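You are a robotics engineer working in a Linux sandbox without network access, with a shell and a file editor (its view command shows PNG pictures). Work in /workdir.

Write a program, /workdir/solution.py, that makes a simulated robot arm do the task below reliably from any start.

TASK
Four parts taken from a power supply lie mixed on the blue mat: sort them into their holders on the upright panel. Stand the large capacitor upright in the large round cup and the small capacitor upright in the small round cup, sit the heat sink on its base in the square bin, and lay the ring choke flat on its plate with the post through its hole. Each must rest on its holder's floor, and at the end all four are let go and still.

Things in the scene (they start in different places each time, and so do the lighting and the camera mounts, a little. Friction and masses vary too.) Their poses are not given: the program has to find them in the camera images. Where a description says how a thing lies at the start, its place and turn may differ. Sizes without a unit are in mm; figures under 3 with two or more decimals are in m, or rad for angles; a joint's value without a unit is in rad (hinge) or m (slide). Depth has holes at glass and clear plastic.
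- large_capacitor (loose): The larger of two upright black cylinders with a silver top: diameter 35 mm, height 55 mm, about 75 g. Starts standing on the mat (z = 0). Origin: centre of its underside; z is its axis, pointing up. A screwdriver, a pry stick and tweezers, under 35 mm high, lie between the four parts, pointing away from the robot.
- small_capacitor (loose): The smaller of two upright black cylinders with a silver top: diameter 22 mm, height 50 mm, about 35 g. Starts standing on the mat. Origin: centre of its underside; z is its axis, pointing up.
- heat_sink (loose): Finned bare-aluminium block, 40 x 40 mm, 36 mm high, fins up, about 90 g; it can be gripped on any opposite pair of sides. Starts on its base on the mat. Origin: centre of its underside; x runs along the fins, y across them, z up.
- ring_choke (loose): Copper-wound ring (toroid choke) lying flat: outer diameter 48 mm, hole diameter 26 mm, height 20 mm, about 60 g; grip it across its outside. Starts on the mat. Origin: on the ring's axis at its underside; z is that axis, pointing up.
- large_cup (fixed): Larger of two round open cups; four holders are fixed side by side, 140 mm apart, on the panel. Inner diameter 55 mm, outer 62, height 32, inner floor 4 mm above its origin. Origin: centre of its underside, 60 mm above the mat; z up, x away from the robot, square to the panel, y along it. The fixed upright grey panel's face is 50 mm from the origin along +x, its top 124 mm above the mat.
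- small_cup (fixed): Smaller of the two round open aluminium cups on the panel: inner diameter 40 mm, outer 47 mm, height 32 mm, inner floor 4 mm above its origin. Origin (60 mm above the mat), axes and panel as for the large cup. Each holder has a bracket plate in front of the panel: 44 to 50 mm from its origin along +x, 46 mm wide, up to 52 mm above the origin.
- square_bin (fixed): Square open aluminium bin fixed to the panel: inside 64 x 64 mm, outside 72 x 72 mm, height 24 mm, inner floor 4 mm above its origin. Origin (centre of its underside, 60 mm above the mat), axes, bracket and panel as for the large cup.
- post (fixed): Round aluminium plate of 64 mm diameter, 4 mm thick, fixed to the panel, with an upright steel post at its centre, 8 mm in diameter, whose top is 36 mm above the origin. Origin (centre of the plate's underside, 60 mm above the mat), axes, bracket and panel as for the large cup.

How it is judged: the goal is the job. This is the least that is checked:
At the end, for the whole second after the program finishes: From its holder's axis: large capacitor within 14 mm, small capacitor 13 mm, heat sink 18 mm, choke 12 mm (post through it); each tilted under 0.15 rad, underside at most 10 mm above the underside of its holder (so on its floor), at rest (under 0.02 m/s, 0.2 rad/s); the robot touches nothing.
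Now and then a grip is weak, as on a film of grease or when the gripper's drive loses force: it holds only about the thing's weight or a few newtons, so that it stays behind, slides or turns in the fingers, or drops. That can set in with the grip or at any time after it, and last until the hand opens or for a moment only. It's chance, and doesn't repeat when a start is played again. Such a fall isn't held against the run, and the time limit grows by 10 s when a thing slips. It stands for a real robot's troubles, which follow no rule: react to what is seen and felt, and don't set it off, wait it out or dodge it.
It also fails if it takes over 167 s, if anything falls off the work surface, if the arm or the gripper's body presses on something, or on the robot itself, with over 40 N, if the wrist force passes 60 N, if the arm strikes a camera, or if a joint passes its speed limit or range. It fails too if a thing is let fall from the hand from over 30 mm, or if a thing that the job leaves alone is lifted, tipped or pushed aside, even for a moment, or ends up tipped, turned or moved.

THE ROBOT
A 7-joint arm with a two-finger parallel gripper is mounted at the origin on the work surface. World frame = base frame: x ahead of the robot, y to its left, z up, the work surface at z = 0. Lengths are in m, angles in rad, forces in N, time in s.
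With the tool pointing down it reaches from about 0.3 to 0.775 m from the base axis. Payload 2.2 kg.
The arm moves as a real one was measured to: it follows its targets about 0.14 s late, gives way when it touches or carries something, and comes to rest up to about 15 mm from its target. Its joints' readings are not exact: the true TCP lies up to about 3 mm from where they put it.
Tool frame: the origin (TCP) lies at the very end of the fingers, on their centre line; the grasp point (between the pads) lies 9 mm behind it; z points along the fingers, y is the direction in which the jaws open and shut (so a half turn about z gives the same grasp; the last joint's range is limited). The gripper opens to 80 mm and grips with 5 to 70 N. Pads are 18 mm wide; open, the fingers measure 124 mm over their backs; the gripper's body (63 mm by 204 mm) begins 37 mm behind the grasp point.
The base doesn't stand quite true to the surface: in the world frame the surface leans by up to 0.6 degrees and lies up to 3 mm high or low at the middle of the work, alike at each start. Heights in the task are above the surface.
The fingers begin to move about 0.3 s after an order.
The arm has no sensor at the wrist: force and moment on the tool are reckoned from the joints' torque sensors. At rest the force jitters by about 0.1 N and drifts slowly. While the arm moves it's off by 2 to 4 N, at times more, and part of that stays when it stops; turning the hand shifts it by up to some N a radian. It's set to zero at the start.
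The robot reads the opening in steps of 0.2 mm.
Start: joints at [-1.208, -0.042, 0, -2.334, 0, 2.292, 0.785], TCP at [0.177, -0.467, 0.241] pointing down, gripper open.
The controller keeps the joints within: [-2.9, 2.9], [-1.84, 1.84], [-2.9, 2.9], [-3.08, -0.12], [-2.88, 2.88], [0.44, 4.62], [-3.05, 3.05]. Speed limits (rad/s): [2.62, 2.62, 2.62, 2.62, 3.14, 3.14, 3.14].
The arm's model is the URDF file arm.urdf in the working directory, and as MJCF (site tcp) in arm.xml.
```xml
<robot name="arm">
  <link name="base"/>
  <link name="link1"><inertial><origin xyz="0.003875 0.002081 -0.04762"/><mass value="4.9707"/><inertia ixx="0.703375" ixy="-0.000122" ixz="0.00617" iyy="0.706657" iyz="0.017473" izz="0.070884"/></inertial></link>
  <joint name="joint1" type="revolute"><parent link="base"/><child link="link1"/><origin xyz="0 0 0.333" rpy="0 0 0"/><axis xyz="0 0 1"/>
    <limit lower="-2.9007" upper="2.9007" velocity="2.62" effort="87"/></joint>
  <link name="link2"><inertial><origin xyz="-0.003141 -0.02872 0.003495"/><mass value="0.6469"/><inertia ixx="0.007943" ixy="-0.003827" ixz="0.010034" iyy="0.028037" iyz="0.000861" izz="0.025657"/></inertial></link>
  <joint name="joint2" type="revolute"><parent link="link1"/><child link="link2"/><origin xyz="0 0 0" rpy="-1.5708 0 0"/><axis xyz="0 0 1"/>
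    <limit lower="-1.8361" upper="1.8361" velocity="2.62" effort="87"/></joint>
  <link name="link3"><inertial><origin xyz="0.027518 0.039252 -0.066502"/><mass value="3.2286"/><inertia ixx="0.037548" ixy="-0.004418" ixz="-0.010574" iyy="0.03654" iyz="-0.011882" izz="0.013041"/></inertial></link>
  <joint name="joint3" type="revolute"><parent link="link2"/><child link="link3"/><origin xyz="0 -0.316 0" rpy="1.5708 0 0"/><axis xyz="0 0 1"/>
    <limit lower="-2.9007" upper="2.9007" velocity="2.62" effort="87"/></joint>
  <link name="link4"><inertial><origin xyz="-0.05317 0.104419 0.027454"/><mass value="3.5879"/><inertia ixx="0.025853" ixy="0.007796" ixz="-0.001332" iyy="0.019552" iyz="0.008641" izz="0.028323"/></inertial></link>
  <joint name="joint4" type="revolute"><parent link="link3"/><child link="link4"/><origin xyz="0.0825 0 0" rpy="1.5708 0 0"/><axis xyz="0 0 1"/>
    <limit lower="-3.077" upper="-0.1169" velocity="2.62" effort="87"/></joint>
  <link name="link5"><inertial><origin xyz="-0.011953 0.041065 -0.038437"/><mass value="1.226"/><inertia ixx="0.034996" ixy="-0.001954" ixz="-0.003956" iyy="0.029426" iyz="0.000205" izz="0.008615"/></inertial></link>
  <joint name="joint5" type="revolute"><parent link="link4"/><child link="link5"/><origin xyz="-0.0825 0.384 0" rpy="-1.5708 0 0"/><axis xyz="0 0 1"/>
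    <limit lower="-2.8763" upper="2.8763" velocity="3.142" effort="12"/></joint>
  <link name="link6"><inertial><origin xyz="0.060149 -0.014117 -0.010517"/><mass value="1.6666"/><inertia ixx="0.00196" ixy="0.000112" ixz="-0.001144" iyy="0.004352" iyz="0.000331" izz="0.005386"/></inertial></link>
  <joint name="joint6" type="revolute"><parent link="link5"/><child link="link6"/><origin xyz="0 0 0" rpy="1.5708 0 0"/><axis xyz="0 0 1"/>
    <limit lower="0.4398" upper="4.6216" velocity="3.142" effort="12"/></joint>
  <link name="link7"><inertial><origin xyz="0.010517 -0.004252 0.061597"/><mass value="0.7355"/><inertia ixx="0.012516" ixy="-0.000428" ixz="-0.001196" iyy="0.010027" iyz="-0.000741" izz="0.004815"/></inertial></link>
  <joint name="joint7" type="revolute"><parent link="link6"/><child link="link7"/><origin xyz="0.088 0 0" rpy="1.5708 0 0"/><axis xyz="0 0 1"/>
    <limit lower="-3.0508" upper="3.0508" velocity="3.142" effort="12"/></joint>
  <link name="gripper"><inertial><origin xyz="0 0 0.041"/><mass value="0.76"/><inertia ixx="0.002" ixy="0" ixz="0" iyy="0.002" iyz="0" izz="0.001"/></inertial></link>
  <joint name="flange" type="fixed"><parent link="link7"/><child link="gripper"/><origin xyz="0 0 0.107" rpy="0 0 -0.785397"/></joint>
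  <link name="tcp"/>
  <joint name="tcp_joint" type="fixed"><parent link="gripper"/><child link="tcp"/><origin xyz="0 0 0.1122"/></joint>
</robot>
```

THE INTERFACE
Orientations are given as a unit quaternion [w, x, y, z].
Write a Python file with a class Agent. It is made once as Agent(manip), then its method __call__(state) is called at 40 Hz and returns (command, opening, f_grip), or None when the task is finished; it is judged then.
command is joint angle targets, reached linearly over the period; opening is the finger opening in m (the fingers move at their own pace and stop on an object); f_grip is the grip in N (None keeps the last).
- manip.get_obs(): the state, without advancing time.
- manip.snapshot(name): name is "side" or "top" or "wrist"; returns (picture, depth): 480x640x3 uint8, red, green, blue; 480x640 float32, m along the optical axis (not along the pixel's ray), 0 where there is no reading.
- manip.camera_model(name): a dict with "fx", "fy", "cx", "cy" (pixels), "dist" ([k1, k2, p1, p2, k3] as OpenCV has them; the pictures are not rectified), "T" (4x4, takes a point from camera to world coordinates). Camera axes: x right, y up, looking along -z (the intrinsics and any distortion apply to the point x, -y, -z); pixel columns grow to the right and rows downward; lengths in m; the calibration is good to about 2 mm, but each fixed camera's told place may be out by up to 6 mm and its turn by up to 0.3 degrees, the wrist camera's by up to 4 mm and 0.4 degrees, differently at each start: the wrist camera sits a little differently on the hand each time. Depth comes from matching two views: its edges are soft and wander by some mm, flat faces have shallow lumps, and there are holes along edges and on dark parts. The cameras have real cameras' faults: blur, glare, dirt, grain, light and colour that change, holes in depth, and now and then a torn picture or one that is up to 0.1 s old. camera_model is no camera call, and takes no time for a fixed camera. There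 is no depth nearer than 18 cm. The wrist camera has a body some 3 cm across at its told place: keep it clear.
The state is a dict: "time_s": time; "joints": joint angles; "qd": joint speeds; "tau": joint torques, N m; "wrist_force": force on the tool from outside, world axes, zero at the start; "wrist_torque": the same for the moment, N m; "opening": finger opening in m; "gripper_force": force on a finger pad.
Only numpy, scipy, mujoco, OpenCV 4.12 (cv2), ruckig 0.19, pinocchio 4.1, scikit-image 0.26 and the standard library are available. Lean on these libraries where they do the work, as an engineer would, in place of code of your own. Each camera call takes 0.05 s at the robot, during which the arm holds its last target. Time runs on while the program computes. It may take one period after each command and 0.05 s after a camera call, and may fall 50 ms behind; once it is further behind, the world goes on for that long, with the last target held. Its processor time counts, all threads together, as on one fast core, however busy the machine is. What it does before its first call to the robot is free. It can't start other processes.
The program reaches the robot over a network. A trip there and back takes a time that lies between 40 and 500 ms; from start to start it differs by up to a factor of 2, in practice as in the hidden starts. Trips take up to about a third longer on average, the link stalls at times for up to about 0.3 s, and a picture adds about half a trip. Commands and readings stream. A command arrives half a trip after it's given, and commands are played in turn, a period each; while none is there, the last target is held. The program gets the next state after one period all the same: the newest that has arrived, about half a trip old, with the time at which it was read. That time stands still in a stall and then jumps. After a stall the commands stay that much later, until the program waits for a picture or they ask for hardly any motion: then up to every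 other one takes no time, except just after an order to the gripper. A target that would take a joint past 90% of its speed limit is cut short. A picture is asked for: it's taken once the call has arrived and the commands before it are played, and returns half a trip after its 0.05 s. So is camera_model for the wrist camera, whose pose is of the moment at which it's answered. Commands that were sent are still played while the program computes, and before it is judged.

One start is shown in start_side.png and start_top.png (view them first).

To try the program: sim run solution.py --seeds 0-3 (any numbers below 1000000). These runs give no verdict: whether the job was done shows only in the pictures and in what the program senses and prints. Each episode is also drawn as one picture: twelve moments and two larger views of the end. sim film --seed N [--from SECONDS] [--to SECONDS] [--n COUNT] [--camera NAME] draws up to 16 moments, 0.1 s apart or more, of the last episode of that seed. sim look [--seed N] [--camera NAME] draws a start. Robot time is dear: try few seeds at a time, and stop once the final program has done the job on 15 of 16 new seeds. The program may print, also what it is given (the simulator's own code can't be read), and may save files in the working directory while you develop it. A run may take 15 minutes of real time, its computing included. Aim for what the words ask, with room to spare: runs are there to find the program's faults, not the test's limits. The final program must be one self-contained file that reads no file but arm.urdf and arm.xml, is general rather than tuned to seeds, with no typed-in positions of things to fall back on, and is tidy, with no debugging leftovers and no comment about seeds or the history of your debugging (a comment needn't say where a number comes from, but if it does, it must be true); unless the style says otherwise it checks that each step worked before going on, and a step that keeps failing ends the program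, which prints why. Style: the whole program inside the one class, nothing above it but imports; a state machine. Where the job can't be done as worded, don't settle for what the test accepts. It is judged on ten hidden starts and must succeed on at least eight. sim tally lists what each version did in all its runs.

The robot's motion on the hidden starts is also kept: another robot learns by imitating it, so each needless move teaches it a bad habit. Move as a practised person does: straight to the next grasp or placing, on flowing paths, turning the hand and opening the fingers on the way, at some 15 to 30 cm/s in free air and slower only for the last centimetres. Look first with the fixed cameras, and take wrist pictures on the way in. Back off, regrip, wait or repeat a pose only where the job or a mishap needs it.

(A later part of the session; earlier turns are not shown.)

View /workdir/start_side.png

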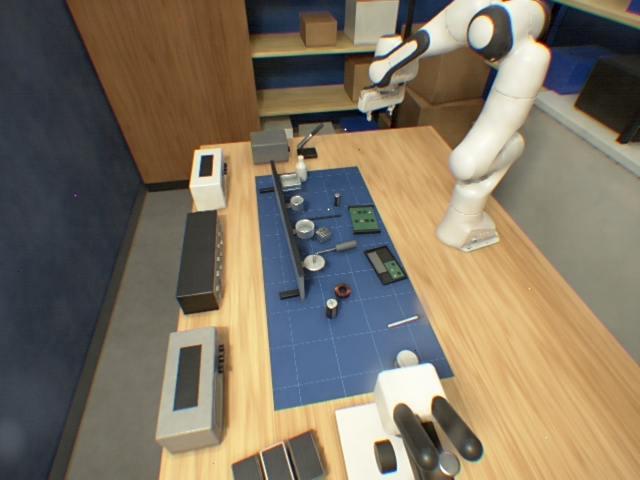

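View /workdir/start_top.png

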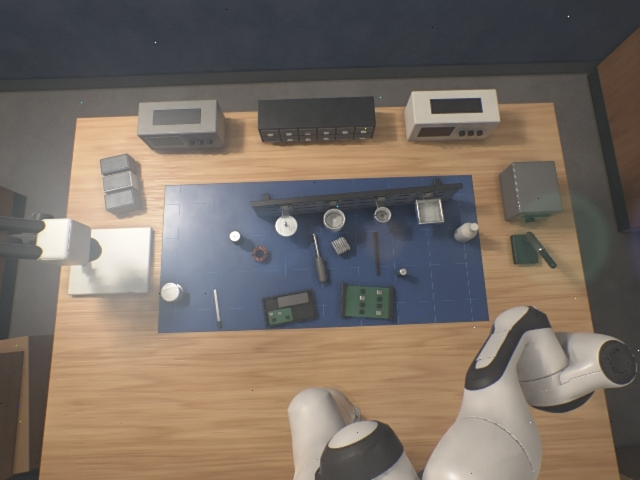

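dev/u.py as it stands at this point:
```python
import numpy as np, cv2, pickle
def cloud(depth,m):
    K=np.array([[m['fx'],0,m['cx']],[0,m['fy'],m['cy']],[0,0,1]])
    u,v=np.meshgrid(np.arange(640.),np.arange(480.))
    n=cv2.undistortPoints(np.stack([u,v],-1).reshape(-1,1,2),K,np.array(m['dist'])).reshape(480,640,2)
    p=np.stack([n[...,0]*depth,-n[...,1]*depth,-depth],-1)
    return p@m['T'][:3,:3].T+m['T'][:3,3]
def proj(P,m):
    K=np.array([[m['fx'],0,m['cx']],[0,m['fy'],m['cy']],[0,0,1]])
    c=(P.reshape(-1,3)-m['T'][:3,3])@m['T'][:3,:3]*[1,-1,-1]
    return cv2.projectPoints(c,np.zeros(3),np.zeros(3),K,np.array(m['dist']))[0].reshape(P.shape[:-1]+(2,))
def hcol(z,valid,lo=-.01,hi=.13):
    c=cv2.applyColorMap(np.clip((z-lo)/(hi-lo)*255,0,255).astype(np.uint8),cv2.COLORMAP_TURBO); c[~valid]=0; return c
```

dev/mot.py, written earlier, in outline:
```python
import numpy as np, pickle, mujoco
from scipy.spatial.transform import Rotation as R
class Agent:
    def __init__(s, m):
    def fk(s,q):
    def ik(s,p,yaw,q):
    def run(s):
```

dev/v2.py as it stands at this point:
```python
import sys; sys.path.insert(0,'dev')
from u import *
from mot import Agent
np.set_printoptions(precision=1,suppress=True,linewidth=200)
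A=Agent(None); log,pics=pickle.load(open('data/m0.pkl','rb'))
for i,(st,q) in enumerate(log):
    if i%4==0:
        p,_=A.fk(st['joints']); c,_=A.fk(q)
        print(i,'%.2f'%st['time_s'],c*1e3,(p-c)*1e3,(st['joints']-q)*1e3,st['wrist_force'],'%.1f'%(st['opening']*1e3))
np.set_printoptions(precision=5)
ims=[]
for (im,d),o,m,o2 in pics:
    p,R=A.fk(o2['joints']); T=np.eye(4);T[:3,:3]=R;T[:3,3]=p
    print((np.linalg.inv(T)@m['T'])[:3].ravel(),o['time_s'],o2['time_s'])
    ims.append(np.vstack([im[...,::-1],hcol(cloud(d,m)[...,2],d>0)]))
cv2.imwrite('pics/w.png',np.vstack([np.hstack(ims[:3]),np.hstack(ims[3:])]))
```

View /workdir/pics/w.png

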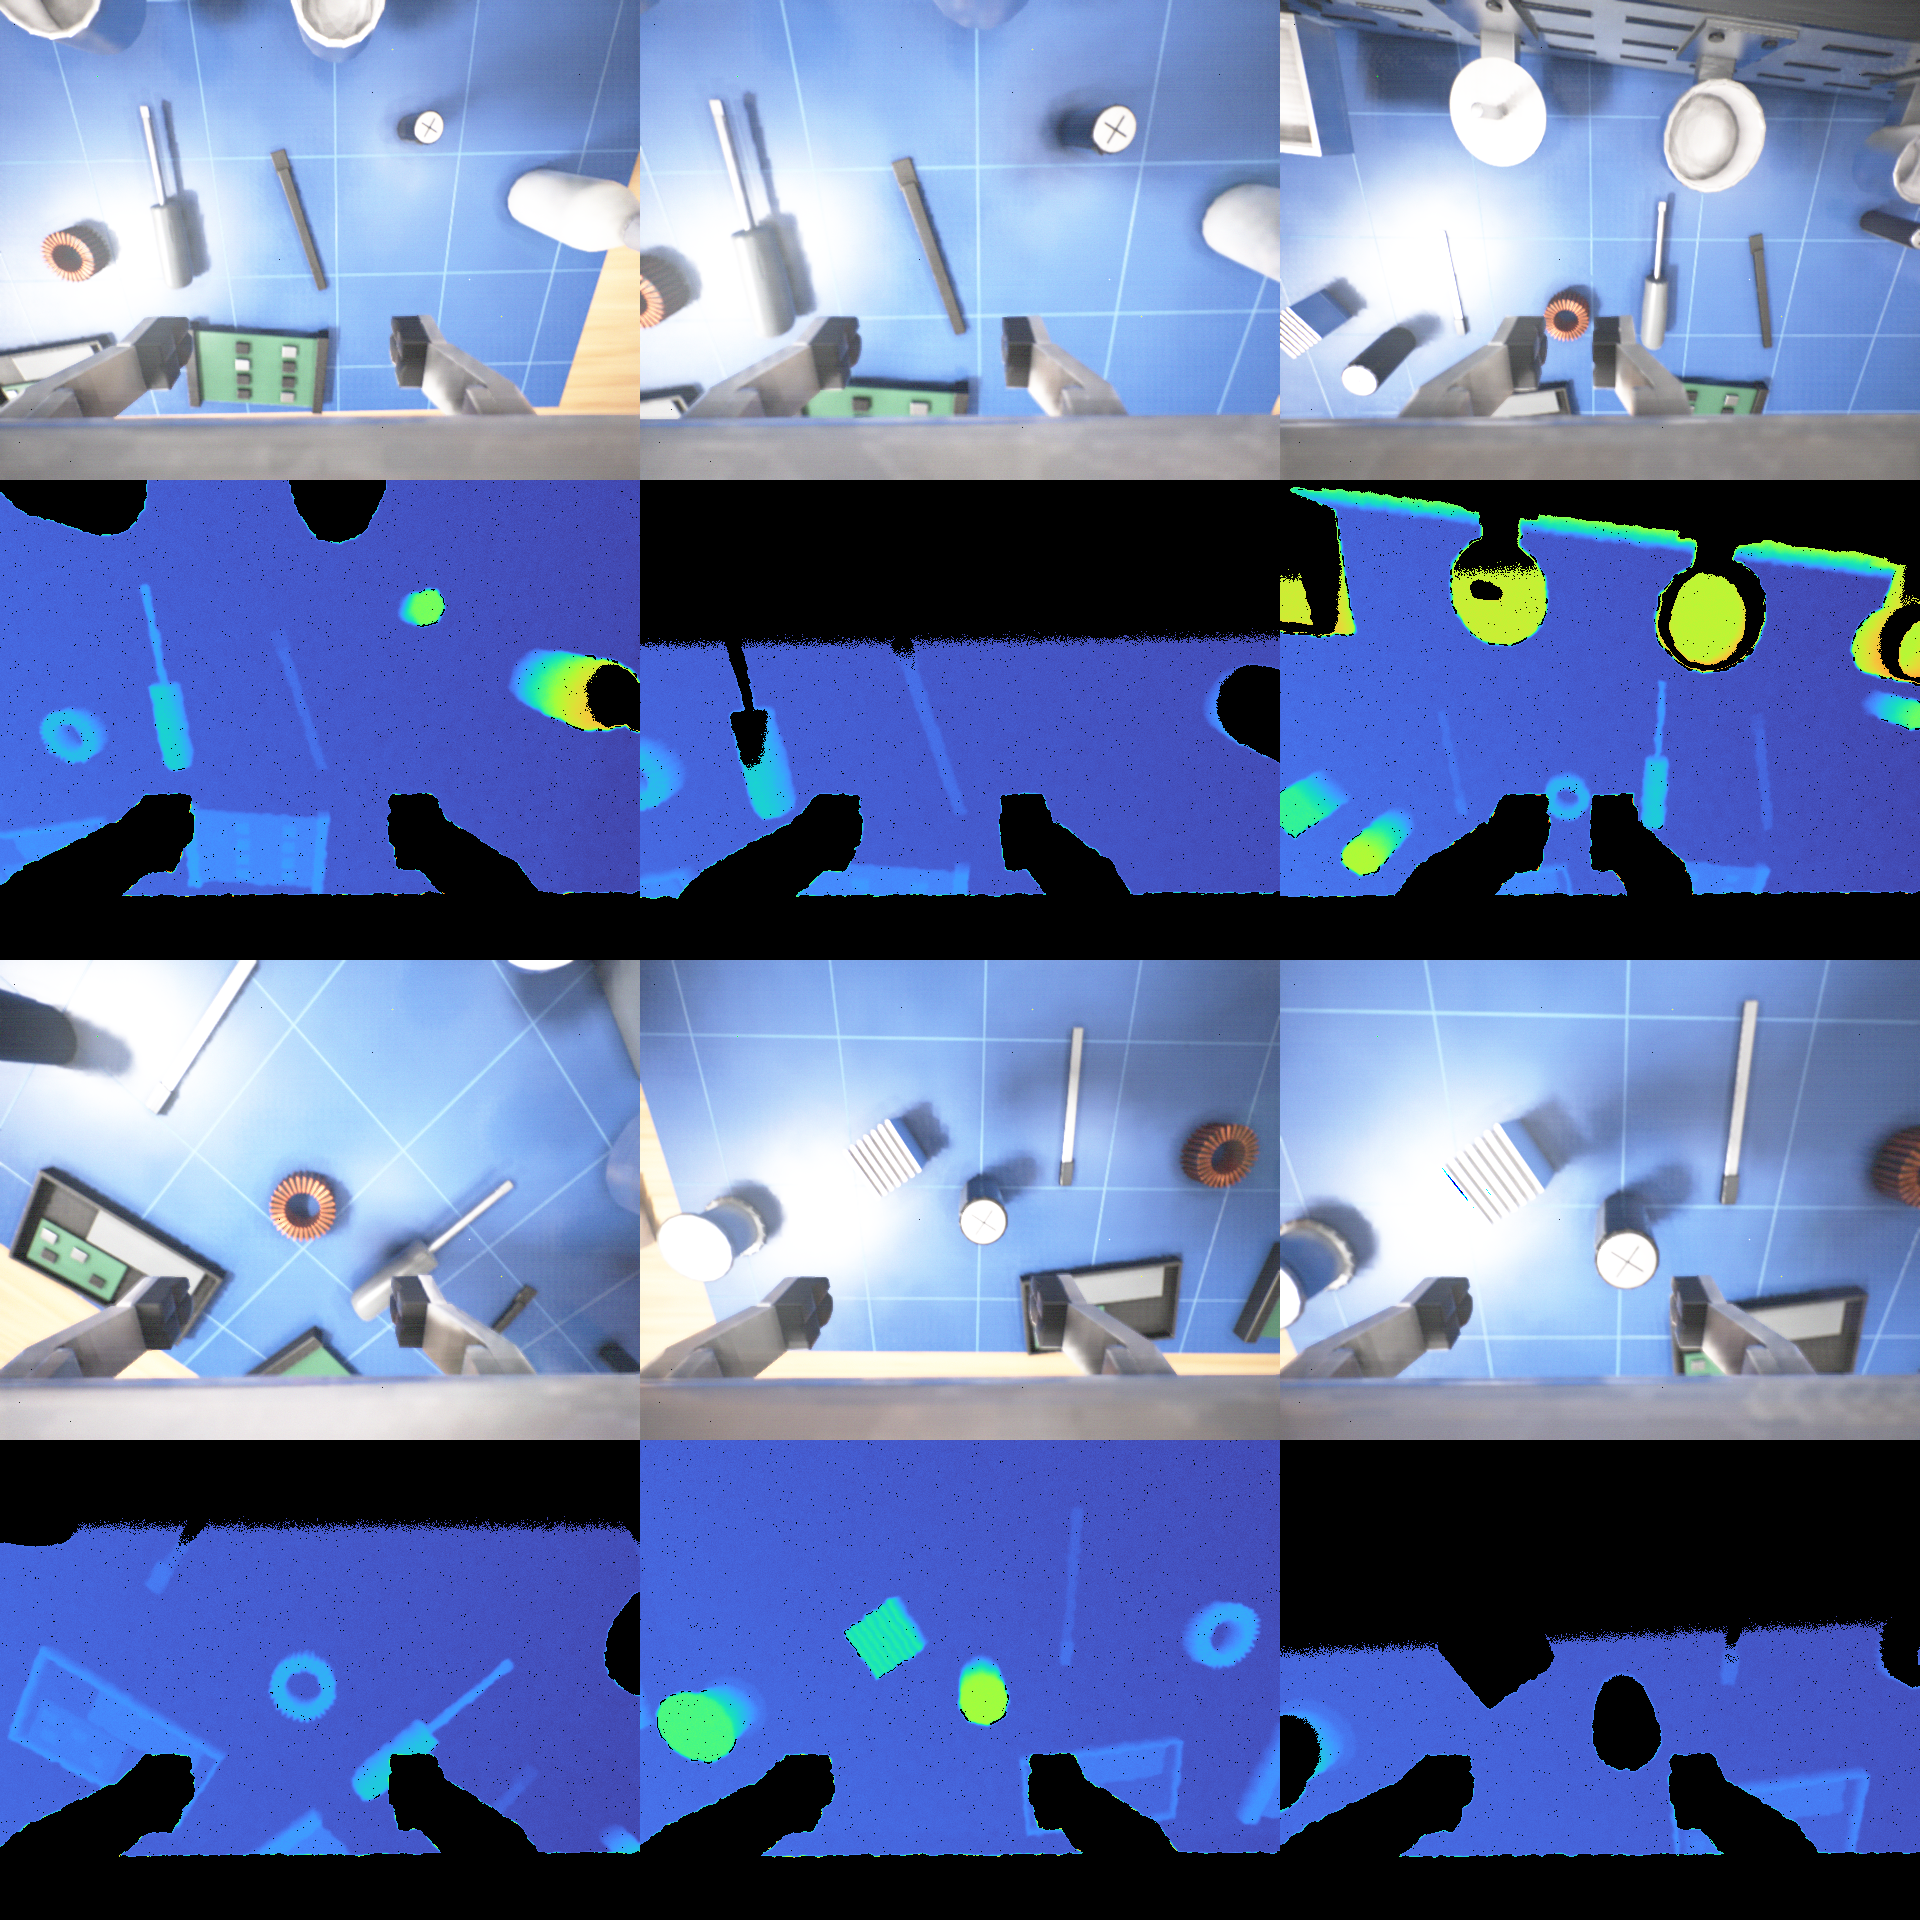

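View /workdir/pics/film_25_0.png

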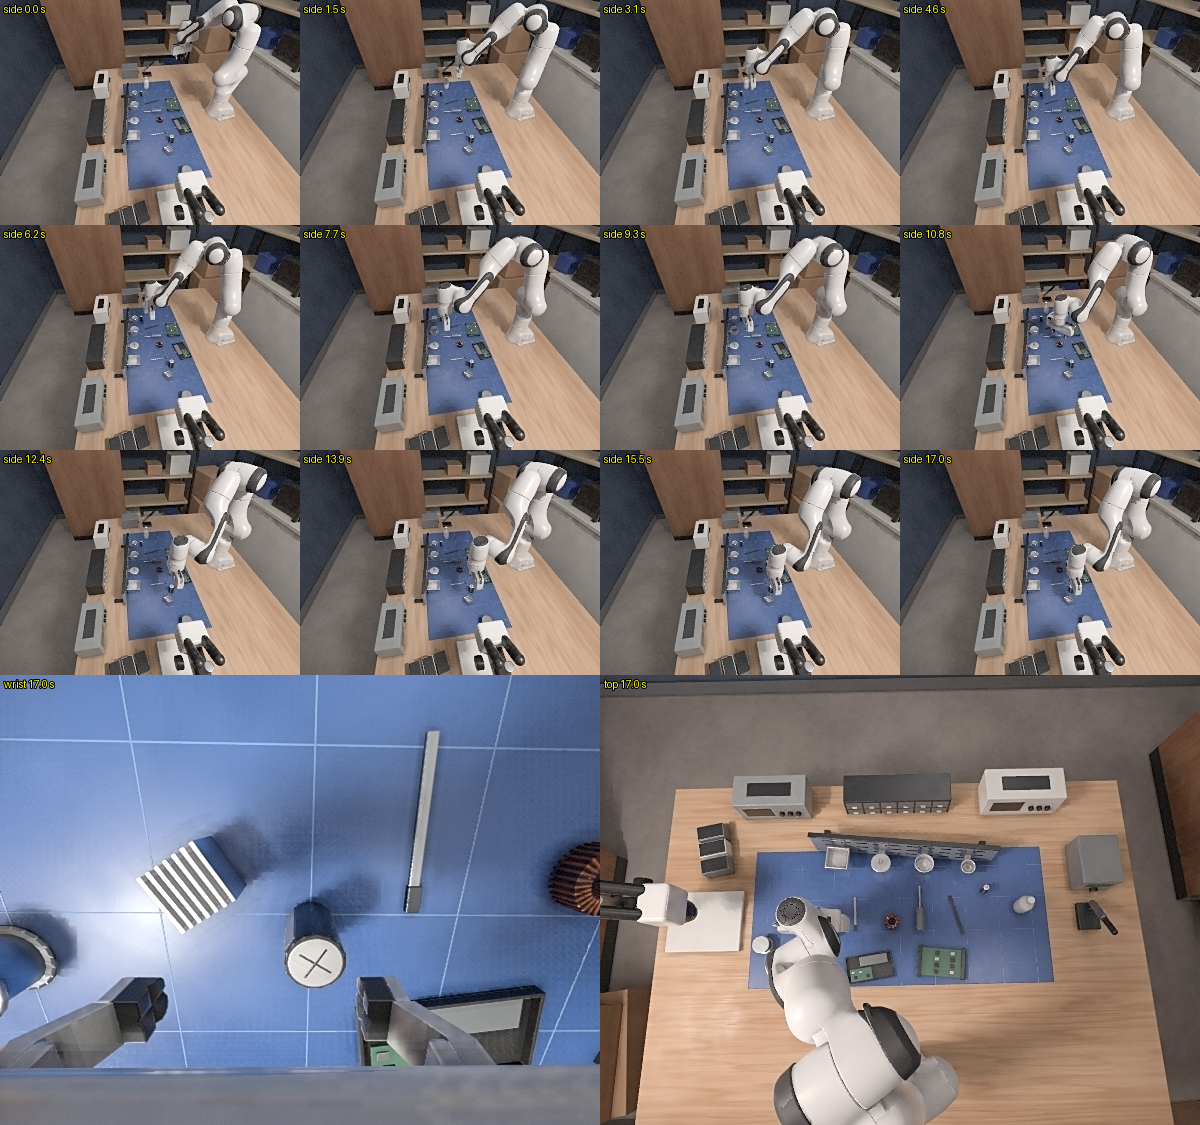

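```bash
cd /workdir; cat > dev/id.py <<'E'
import sys; sys.path.insert(0,'dev')
from u import *
from mot import Agent
import mujoco
from scipy.optimize import least_squares
from scipy.signal import savgol_filter
np.set_printoptions(precision=2,suppress=True,linewidth=200)
A=Agent(None); log,pics=pickle.load(open('data/m0.pkl','rb'))
t=np.array([s['time_s'] for s,q in log]); C=np.array([q for s,q in log])
br=[0]+[i for i in range(1,len(t)) if t[i]-t[i-1]>.3]+[len(t)]
print(br, np.round((t-np.arange(len(t))*.025)*1e3)[::5])
tc=np.zeros(len(t))
for a,b in zip(br,br[1:]):
    k=np.arange(b-a)*.025; tc[a:b]=k+np.median(t[a:b]-k)
tu,iu=np.unique(t,return_index=True)
g=lambda k:np.array([log[i][0][k] for i in iu])
Q,V,TA=g('joints'),g('qd'),g('tau')
Ac=np.gradient(V,tu,axis=0); Ac=savgol_filter(Ac,5,2,axis=0)
Js=[];ID=[];G=[]
for q,v,a in zip(Q,V,Ac):
    A.D.qpos[:]=q;A.D.qvel[:]=0;mujoco.mj_forward(A.M,A.D);g0=A.D.qfrc_bias.copy()
    A.D.qvel[:]=v;A.D.qacc[:]=a;mujoco.mj_inverse(A.M,A.D);ID.append(A.D.qfrc_inverse-g0);G.append(g0)
    J=np.zeros((6,7));mujoco.mj_jacSite(A.M,A.D,J[:3],J[3:],0);Js.append(J)
Js,ID,G=map(np.array,(Js,ID,G))
for i in range(0,len(Q),14): print('%.2f'%tu[i],(TA-G-ID)[i],V[i])
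def res(x,full=False):
    kq,kx,dq,dx,fc,off,dl=x[:7],np.repeat(x[7:9],3),x[9:16],np.repeat(x[16:18],3),x[18:25],x[25:32],x[32]
    E=np.stack([np.interp(tu-dl,tc,C[:,j]) for j in range(7)],1)-Q
    r=kq*E+np.einsum('nai,a,naj,nj->ni',Js,kx,Js,E)-dq*V-np.einsum('nai,a,naj,nj->ni',Js,dx,Js,V)-ID-off
    if full: return r
    return np.r_[((r-fc*np.sign(V))*(abs(V)>.02)).ravel(),(x[:18]/x0[:18]-1)*W]
x0=np.r_[40,30,50,25,35,25,10,400,15,4,6,5,5,3,2,1,37,2,np.ones(7)*.5,np.zeros(7),.15]
W=np.r_[np.ones(7)*30,np.ones(11)*.5]
s=least_squares(res,x0,loss='soft_l1',f_scale=.2,x_scale=np.abs(x0)+.1);x=s.x
print(x[:9],x[9:18],x[18:25],x[25:32],x[32]*1e3,res(x)[:-18].reshape(-1,7).std(0),sep='\n')
r=res(x,True)
for i in range(0,len(Q),6): print('%.2f'%tu[i],r[i],V[i])
E
python dev/id.py
```

```text
[0, 111, 173, 301, 379, 461, 530] [   0.  -67.  -67. -108.  -67.  -75.  -67.  -67.  -75.  -67.  -67.  -75.  -67.  -67.  -67.  -67.  -67.  -67.  -67.  -75.  -67.  -67.  -58.  308.  292.  308.  317.  308.  300.  308.  308.  308.  308.
  300.  317.  717.  725.  725.  717.  725.  725.  733.  717.  725.  725.  717.  725.  725.  717.  725.  725.  717.  708.  725.  725.  733.  717.  725.  708.  725.  725. 1158. 1150. 1150. 1150. 1142.
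 1150. 1142. 1150. 1150. 1150. 1150. 1158. 1150. 1150. 1150. 1542. 1567. 1558. 1550. 1542. 1550. 1558. 1558. 1558. 1558. 1558. 1558. 1558. 1558. 1567. 1558. 1558. 1958. 1942. 1958. 1967. 1967. 1958.
 1958. 1958. 1958. 1958. 1958. 1958. 1950.]
0.00 [-0.04 -0.03  0.02  0.09  0.   -0.01 -0.05] [-0. -0. -0.  0.  0.  0.  0.]
0.38 [ 1.01 -0.12  0.83 -0.35  0.02  0.05 -0.43] [ 0.05  0.    0.01 -0.02  0.   -0.   -0.  ]
0.74 [ 0.77 -2.63  0.63  0.89  0.2   1.01 -0.31] [ 0.39  0.    0.01 -0.16 -0.    0.13 -0.19]
1.08 [ 2.14 -2.06  2.09  1.56  0.69  1.4  -0.23] [ 0.76  0.    0.01 -0.19 -0.    0.21 -0.27]
1.43 [ 2.89 -0.8   2.61  4.19  0.86  2.02 -0.11] [ 0.74  0.19  0.    0.01 -0.    0.21 -0.32]
1.78 [ 3.6  -1.01  3.05  4.87  0.86  2.45 -0.03] [ 0.36  0.3  -0.    0.26  0.    0.03 -0.24]
2.13 [ 3.83 -2.98  2.99  6.76  0.94  3.01  0.02] [ 0.02  0.07  0.    0.07  0.    0.   -0.06]
2.48 [ 3.27 -3.27  2.61  6.94  0.94  3.08  0.08] [ 0.  0.  0. -0.  0. -0. -0.]
3.21 [ 3.23 -3.22  2.6   6.73  0.94  3.02  0.04] [ 0. -0. -0. -0.  0. -0.  0.]
3.57 [ 3.45 -2.55  2.66  5.33  0.98  3.16  0.09] [ 0.    0.14  0.   -0.    0.    0.16 -0.  ]
3.91 [ 3.28 -2.13  2.73  4.92  0.68  2.7   0.01] [-0.    0.3  -0.   -0.    0.    0.26  0.  ]
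4.26 [ 3.01 -3.24  2.52  5.29  0.53  2.44 -0.07] [-0.    0.    0.    0.01  0.   -0.   -0.  ]
5.05 [ 3.18 -3.89  2.63  5.9   0.6   2.69 -0.02] [-0. -0. -0.  0. -0.  0. -0.]
5.40 [ 3.8  -3.75  3.14  5.96  0.57  2.65  0.08] [-0.   -0.   -0.    0.01 -0.    0.   -0.  ]
5.75 [ 4.27 -3.32  3.68  5.62  0.74  2.44  0.16] [ 0.01  0.   -0.    0.    0.   -0.   -0.  ]
6.10 [ 4.09 -3.58  3.46  5.98  0.68  2.5   0.21] [ 0.  0.  0. -0. -0. -0.  0.]
6.45 [ 4.03 -3.57  3.41  5.89  0.73  2.53  0.21] [ 0. -0. -0. -0. -0. -0.  0.]
6.79 [ 4.17 -5.47  3.88  6.72  1.02  2.2   0.83] [ 0.29 -0.03 -0.    0.04  0.   -0.02  0.27]
7.15 [ 4.05 -4.91  3.86  6.21  1.1   2.14  0.79] [ 0.6  -0.19  0.    0.16  0.   -0.34  0.58]
7.49 [ 2.26 -4.87  1.4   6.31  0.81  2.22  0.75] [ 0.23 -0.02 -0.    0.15 -0.   -0.16  0.22]
7.85 [ 1.19 -4.22  0.51  6.04  0.79  2.05  0.64] [-0.   -0.   -0.01 -0.   -0.   -0.   -0.  ]
8.22 [ 1.42 -4.15  0.73  6.03  0.81  2.05  0.74] [-0.  0.  0.  0.  0. -0.  0.]
9.00 [ 1.91 -3.93  1.16  5.18  0.55  2.05  0.24] [-0.  0.  0.  0. -0. -0. -0.]
9.33 [ 2.84 -5.24  2.14  4.96  0.85  3.26  0.08] [ 0.07 -0.04 -0.   -0.34 -0.    0.25 -0.87]
9.76 [ 4.45 -5.75  3.92  6.11  1.15  3.7   0.26] [ 0.08 -0.12  0.   -0.39  0.    0.28 -0.79]
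10.11 [ 4.02 -5.16  3.37  5.78  0.84  3.61  0.32] [ 0.01 -0.04  0.   -0.07 -0.    0.04 -0.12]
10.45 [ 4.51 -5.4   4.    5.82  0.87  3.53  0.3 ] [-0.  0.  0. -0. -0. -0. -0.]
11.21 [ 4.43 -5.36  3.85  5.82  0.87  3.52  0.22] [ 0.  0.  0.  0.  0. -0.  0.]
11.54 [ 4.06 -5.53  3.48  5.76  1.12  3.29  1.01] [ 0.23 -0.02  0.   -0.    0.   -0.    0.66]
11.91 [ 2.12 -6.11  1.95  8.35  0.63  2.93  0.86] [ 0.74 -0.03  0.    0.04  0.   -0.02  1.81]
12.24 [ 0.13 -2.96 -0.51  7.84  0.36  2.79  0.85] [ 0.4  -0.    0.    0.17  0.   -0.14  1.09]
12.61 [-0.88 -2.33 -1.57  6.81  0.46  2.23  0.72] [-0.    0.01 -0.01  0.    0.   -0.    0.04]
12.96 [-0.94 -2.19 -1.62  6.64  0.42  2.17  0.76] [ 0. -0.  0.  0. -0.  0.  0.]
13.72 [-0.98 -2.17 -1.57  6.52  0.43  2.21  0.74] [-0.  0.  0. -0. -0.  0.  0.]
14.09 [-1.63 -2.56 -2.37  7.16  0.5   3.58  0.84] [ 0.    0.15 -0.   -0.    0.    0.12  0.  ]
14.43 [-0.71 -2.92 -1.38  7.81  0.56  3.63  0.78] [ 0.    0.22  0.    0.01  0.    0.19 -0.  ]
14.77 [-1.42 -3.73 -2.16  7.96  0.57  3.59  0.8 ] [ 0.   -0.   -0.    0.01 -0.    0.    0.  ]
15.12 [-1.08 -3.98 -1.73  8.01  0.54  3.55  0.82] [-0.  0. -0.  0.  0. -0. -0.]
[ 39.83  30.15  50.    24.72  35.    24.94   9.99 202.44   0.05]
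[ 7.87  4.93  5.    6.58  3.    2.99  0.96 23.86  0.68]
[ -0.43   1.11 -21.31   0.7   14.     0.47   0.16]
[ 0.95 -0.61  0.79  0.08 -0.    0.02  0.15]
165.214357327072
[0.3  0.17 0.   0.22 0.   0.14 0.09]
0.00 [-1.03  0.58 -0.87 -0.06  0.    0.01 -0.16] [-0. -0. -0.  0.  0.  0.  0.]
0.15 [-0.9   0.61 -0.77 -0.13  0.    0.01 -0.15] [-0. -0.  0. -0.  0. -0. -0.]
0.33 [-0.8   0.49 -0.88 -0.27  0.12  0.06 -0.21] [ 0.02  0.    0.   -0.01  0.    0.    0.  ]
0.48 [ 0.13  0.18 -0.41 -0.88  0.36  0.26 -0.25] [ 0.09  0.    0.01 -0.03 -0.    0.   -0.03]
0.62 [-0.01 -0.23 -0.63 -1.02  0.66  0.43 -0.15] [ 0.23 -0.    0.01 -0.09  0.    0.04 -0.14]
0.78 [ 0.11 -0.46 -0.44 -1.07  0.87  0.36 -0.07] [ 0.43  0.    0.01 -0.17  0.    0.15 -0.2 ]
0.93 [ 0.15 -0.28 -0.29 -0.77  0.98  0.42 -0.  ] [ 0.62 -0.    0.02 -0.21 -0.    0.2  -0.24]
1.08 [ 0.09  0.74 -0.07 -0.23  0.99  0.57  0.04] [ 0.76  0.    0.01 -0.19 -0.    0.21 -0.27]
1.22 [0.06 1.62 0.06 0.13 0.9  0.76 0.02] [ 0.81  0.01  0.01 -0.13  0.    0.19 -0.29]
1.38 [-0.28  1.39 -0.12  1.78  0.79  0.88 -0.02] [ 0.78  0.14  0.   -0.   -0.    0.19 -0.31]
1.53 [-0.42  1.32 -0.25  1.69  0.56  0.78 -0.08] [ 0.65  0.26  0.    0.1  -0.    0.16 -0.31]
1.68 [-0.59  1.34 -0.56  1.21  0.38  0.65 -0.14] [ 0.48  0.32  0.    0.24 -0.    0.07 -0.28]
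1.83 [-0.51  1.3  -0.68  0.82  0.19  0.52 -0.19] [ 0.3   0.28  0.    0.25  0.    0.02 -0.22]
1.98 [-0.4   1.17 -0.84  0.66  0.04  0.41 -0.24] [ 0.14  0.18 -0.    0.17  0.   -0.   -0.13]
2.13 [-0.23  1.06 -1.02  0.72 -0.02  0.33 -0.28] [ 0.02  0.07  0.    0.07  0.    0.   -0.06]
2.28 [-0.8   0.64 -1.5   0.89 -0.02  0.32 -0.29] [ 0.   -0.    0.    0.01  0.   -0.   -0.02]
2.43 [-0.84  0.49 -1.56  0.89 -0.02  0.34 -0.29] [ 0.    0.    0.    0.    0.   -0.   -0.01]
2.58 [-0.75  0.5  -1.47  0.86 -0.02  0.33 -0.3 ] [-0. -0.  0.  0. -0. -0. -0.]
3.12 [-0.75  0.58 -1.48  0.81 -0.03  0.33 -0.3 ] [ 0.  0. -0.  0.  0.  0. -0.]
3.26 [-0.86  0.57 -1.55  0.84 -0.02  0.33 -0.29] [-0. -0. -0.  0. -0.  0. -0.]
3.41 [-0.79  0.9  -1.51  0.52 -0.02  0.61 -0.3 ] [-0.    0.01  0.   -0.    0.    0.01 -0.  ]
3.57 [-0.72  0.32 -1.45  0.29 -0.01  0.77 -0.29] [ 0.    0.14  0.   -0.    0.    0.16 -0.  ]
3.70 [-0.82  0.54 -1.51  0.08 -0.01  0.69 -0.3 ] [ 0.    0.29 -0.    0.    0.    0.29  0.  ]
3.86 [-0.77  0.85 -1.51  0.24 -0.03  0.41 -0.29] [-0.    0.33  0.    0.    0.    0.3  -0.  ]
4.01 [-0.85  1.52 -1.59  0.24 -0.03  0.23 -0.29] [ 0.    0.19  0.   -0.    0.    0.15 -0.  ]
4.15 [-0.86  1.08 -1.59  0.29 -0.02  0.31 -0.29] [ 0.    0.01  0.   -0.   -0.    0.01  0.  ]
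4.31 [-0.91 -0.06 -1.62  0.65 -0.01  0.34 -0.29] [ 0.   -0.    0.    0.01  0.   -0.   -0.  ]
4.46 [-0.89 -0.11 -1.61  0.68 -0.01  0.34 -0.29] [-0.  0. -0.  0. -0.  0.  0.]
5.05 [-0.82 -0.07 -1.57  0.66 -0.01  0.34 -0.29] [-0. -0. -0.  0. -0.  0. -0.]
5.20 [-0.84 -0.08 -1.56  0.64 -0.01  0.34 -0.29] [ 0. -0.  0.  0. -0. -0. -0.]
5.35 [-0.45  0.02 -1.31  0.71 -0.01  0.33 -0.25] [ 0. -0. -0.  0.  0. -0.  0.]
5.49 [-0.54  0.17 -1.38  0.7   0.03  0.28 -0.19] [ 0.01 -0.    0.    0.01  0.   -0.    0.  ]
5.64 [-0.39  0.11 -1.21  0.73  0.    0.27 -0.18] [ 0.02  0.   -0.    0.01  0.   -0.    0.  ]
5.80 [-0.37  0.17 -1.24  0.71 -0.01  0.26 -0.19] [ 0. -0. -0.  0.  0.  0. -0.]
5.96 [-0.34  0.14 -1.22  0.72 -0.    0.27 -0.2 ] [ 0.  0. -0. -0. -0. -0. -0.]
6.10 [-0.4   0.14 -1.28  0.71 -0.    0.26 -0.19] [ 0.  0.  0. -0. -0. -0.  0.]
6.25 [-0.45  0.16 -1.3   0.7  -0.    0.26 -0.19] [-0.  0. -0.  0. -0. -0. -0.]
6.40 [-0.36  0.12 -1.25  0.75  0.    0.26 -0.18] [ 0.  0.  0. -0.  0.  0.  0.]
6.55 [-0.3  -0.39 -1.27  0.7   0.1   0.09  0.01] [ 0.03  0.    0.    0.   -0.   -0.    0.  ]
6.69 [-0.4  -1.38 -1.21  0.52  0.22 -0.41  0.29] [ 0.15  0.   -0.    0.03  0.   -0.    0.08]
6.85 [-1.13 -1.14 -1.29  0.35  0.24 -0.84  0.36] [ 0.38 -0.07 -0.    0.05 -0.   -0.1   0.37]
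7.00 [-1.29 -1.04 -0.9   0.36  0.16 -0.77  0.35] [ 0.56 -0.17  0.    0.1   0.   -0.27  0.55]
7.15 [-1.17 -1.23 -0.6   0.47  0.05 -0.62  0.27] [ 0.6  -0.19  0.    0.16  0.   -0.34  0.58]
7.30 [-0.59 -1.5  -0.24  0.62 -0.07 -0.48  0.16] [ 0.48 -0.12  0.    0.2  -0.   -0.3   0.47]
7.45 [-0.03 -1.63 -0.17  0.71 -0.14 -0.4   0.06] [ 0.29 -0.04  0.    0.17  0.   -0.2   0.28]
7.61 [ 0.41 -0.88 -0.35  0.75 -0.12 -0.44  0.01] [ 0.08  0.   -0.    0.07  0.   -0.07  0.08]
7.73 [-0.51 -0.7  -1.17  0.79 -0.01 -0.46  0.01] [-0.    0.   -0.01  0.01  0.   -0.01  0.  ]
7.90 [-0.65 -0.57 -1.24  0.6   0.01 -0.48  0.02] [-0.    0.   -0.01 -0.   -0.   -0.   -0.  ]
8.07 [-0.64 -0.64 -1.23  0.61 -0.   -0.48  0.02] [ 0.  0.  0.  0.  0. -0.  0.]
8.22 [-0.51 -0.56 -1.16  0.59 -0.01 -0.48  0.01] [-0.  0.  0.  0.  0. -0.  0.]
8.80 [-0.66 -0.51 -1.24  0.54 -0.   -0.5   0.02] [ 0. -0.  0.  0.  0.  0.  0.]
8.94 [-0.59 -0.45 -1.21  0.2   0.01 -0.47 -0.1 ] [ 0.  0.  0. -0. -0.  0. -0.]
9.10 [-0.48 -0.72 -1.21 -0.84  0.19 -0.19 -0.27] [ 0.01  0.    0.   -0.02  0.    0.   -0.21]
9.25 [-1.07 -1.46 -1.68 -0.55  0.49  0.41 -0.16] [ 0.04 -0.01  0.   -0.19  0.    0.09 -0.67]
9.40 [-1.3  -1.23 -1.81 -0.33  0.66  0.21 -0.08] [ 0.08 -0.07 -0.   -0.43 -0.    0.33 -0.98]
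9.61 [-0.58 -0.58 -1.17 -1.49  0.48  0.13 -0.55] [ 0.1  -0.13  0.   -0.52  0.    0.36 -0.85]
9.76 [-0.7  -0.86 -1.32 -1.05  0.49  0.16 -0.29] [ 0.08 -0.12  0.   -0.39  0.    0.28 -0.79]
9.90 [-0.63 -1.07 -1.21 -0.59  0.3   0.13 -0.18] [ 0.06 -0.09  0.   -0.29 -0.    0.2  -0.53]
10.06 [-0.34 -1.02 -1.   -0.8   0.07  0.13 -0.23] [ 0.02 -0.05  0.   -0.11  0.    0.07 -0.18]
10.19 [-0.47 -0.98 -1.15 -0.9   0.03  0.17 -0.25] [-0.   -0.02  0.   -0.02 -0.    0.   -0.05]
10.35 [-0.43 -1.11 -1.1  -0.66  0.01  0.18 -0.26] [ 0.   -0.01 -0.    0.   -0.    0.   -0.01]
10.50 [-0.42 -1.   -1.11 -0.7   0.01  0.17 -0.26] [-0.  0. -0.  0. -0.  0. -0.]
11.04 [-0.31 -1.18 -1.06 -0.55  0.    0.2  -0.26] [-0.  0.  0. -0.  0.  0.  0.]
11.21 [-0.43 -0.96 -1.14 -0.74  0.01  0.17 -0.25] [ 0.  0.  0.  0.  0. -0.  0.]
11.36 [-0.02 -1.14 -1.   -0.71  0.09  0.14  0.18] [ 0.02 -0.   -0.    0.    0.   -0.   -0.  ]
11.52 [-0.29 -1.08 -1.04 -0.83 -0.02 -0.05  0.3 ] [ 0.19 -0.01  0.   -0.    0.    0.    0.54]
11.66 [-0.9  -1.09 -0.81 -0.51 -0.21 -0.28  0.32] [ 0.46 -0.03  0.   -0.    0.    0.    1.19]
11.81 [-1.27 -1.09 -0.36  0.72 -0.44 -0.48  0.25] [ 0.68 -0.05 -0.    0.   -0.    0.    1.68]
11.96 [-0.99 -1.03  0.23  0.66 -0.63 -0.56  0.13] [ 0.73 -0.01  0.    0.09 -0.   -0.06  1.81]
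12.10 [-0.47  0.18  0.48  0.56 -0.65 -0.43  0.03] [ 0.61 -0.    0.    0.18  0.   -0.15  1.57]
12.24 [ 0.07  0.46  0.52  0.86 -0.53 -0.28 -0.05] [ 0.4  -0.    0.    0.17  0.   -0.14  1.09]
12.40 [ 0.35  0.8   0.    0.9  -0.29 -0.24 -0.05] [ 0.14  0.    0.    0.08  0.   -0.07  0.46]
12.56 [-0.49  0.64 -0.98  1.1  -0.04 -0.26  0.03] [-0.    0.01 -0.01  0.01  0.   -0.01  0.07]
12.71 [-0.63  0.8  -1.09  1.01  0.   -0.24  0.04] [ 0.    0.01 -0.01 -0.   -0.    0.    0.01]
12.86 [-0.58  0.79 -1.05  1.02 -0.   -0.24  0.04] [ 0.  0.  0.  0. -0.  0.  0.]
13.00 [-0.6   0.83 -1.06  0.99  0.01 -0.26  0.04] [-0. -0. -0.  0. -0.  0.  0.]
13.56 [-0.57  0.78 -1.05  1.01  0.   -0.24  0.04] [-0. -0. -0. -0. -0. -0.  0.]
13.72 [-0.6   0.81 -1.07  0.95  0.01 -0.21  0.04] [-0.  0.  0. -0. -0.  0.  0.]
13.87 [-0.57  0.85 -1.05  0.97  0.    0.16  0.04] [ 0.    0.02  0.    0.    0.   -0.   -0.  ]
14.03 [-0.59  0.74 -1.05  1.06  0.01  0.81  0.04] [0.   0.1  0.   0.   0.   0.05 0.  ]
14.18 [-0.63  0.71 -1.08  0.99  0.01  0.7   0.04] [ 0.    0.2  -0.    0.    0.    0.19  0.  ]
14.33 [-0.58  0.98 -1.05  1.09 -0.    0.56  0.04] [ 0.    0.25 -0.   -0.    0.    0.23  0.  ]
14.48 [-0.61  1.26 -1.09  0.8  -0.01  0.42  0.04] [ 0.    0.19 -0.    0.02  0.    0.15  0.  ]
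14.63 [-0.61  1.36 -1.06  0.67 -0.    0.4   0.04] [ 0.    0.08 -0.    0.03 -0.    0.04  0.  ]
14.77 [-0.7   0.91 -1.16  0.79  0.01  0.39  0.04] [ 0.   -0.   -0.    0.01 -0.    0.    0.  ]
14.93 [-0.6   0.51 -1.06  0.85  0.    0.41  0.04] [-0.    0.   -0.    0.01 -0.   -0.   -0.  ]
15.07 [-0.56  0.55 -1.05  0.82 -0.01  0.41  0.04] [ 0.  0.  0.  0.  0. -0. -0.]
```

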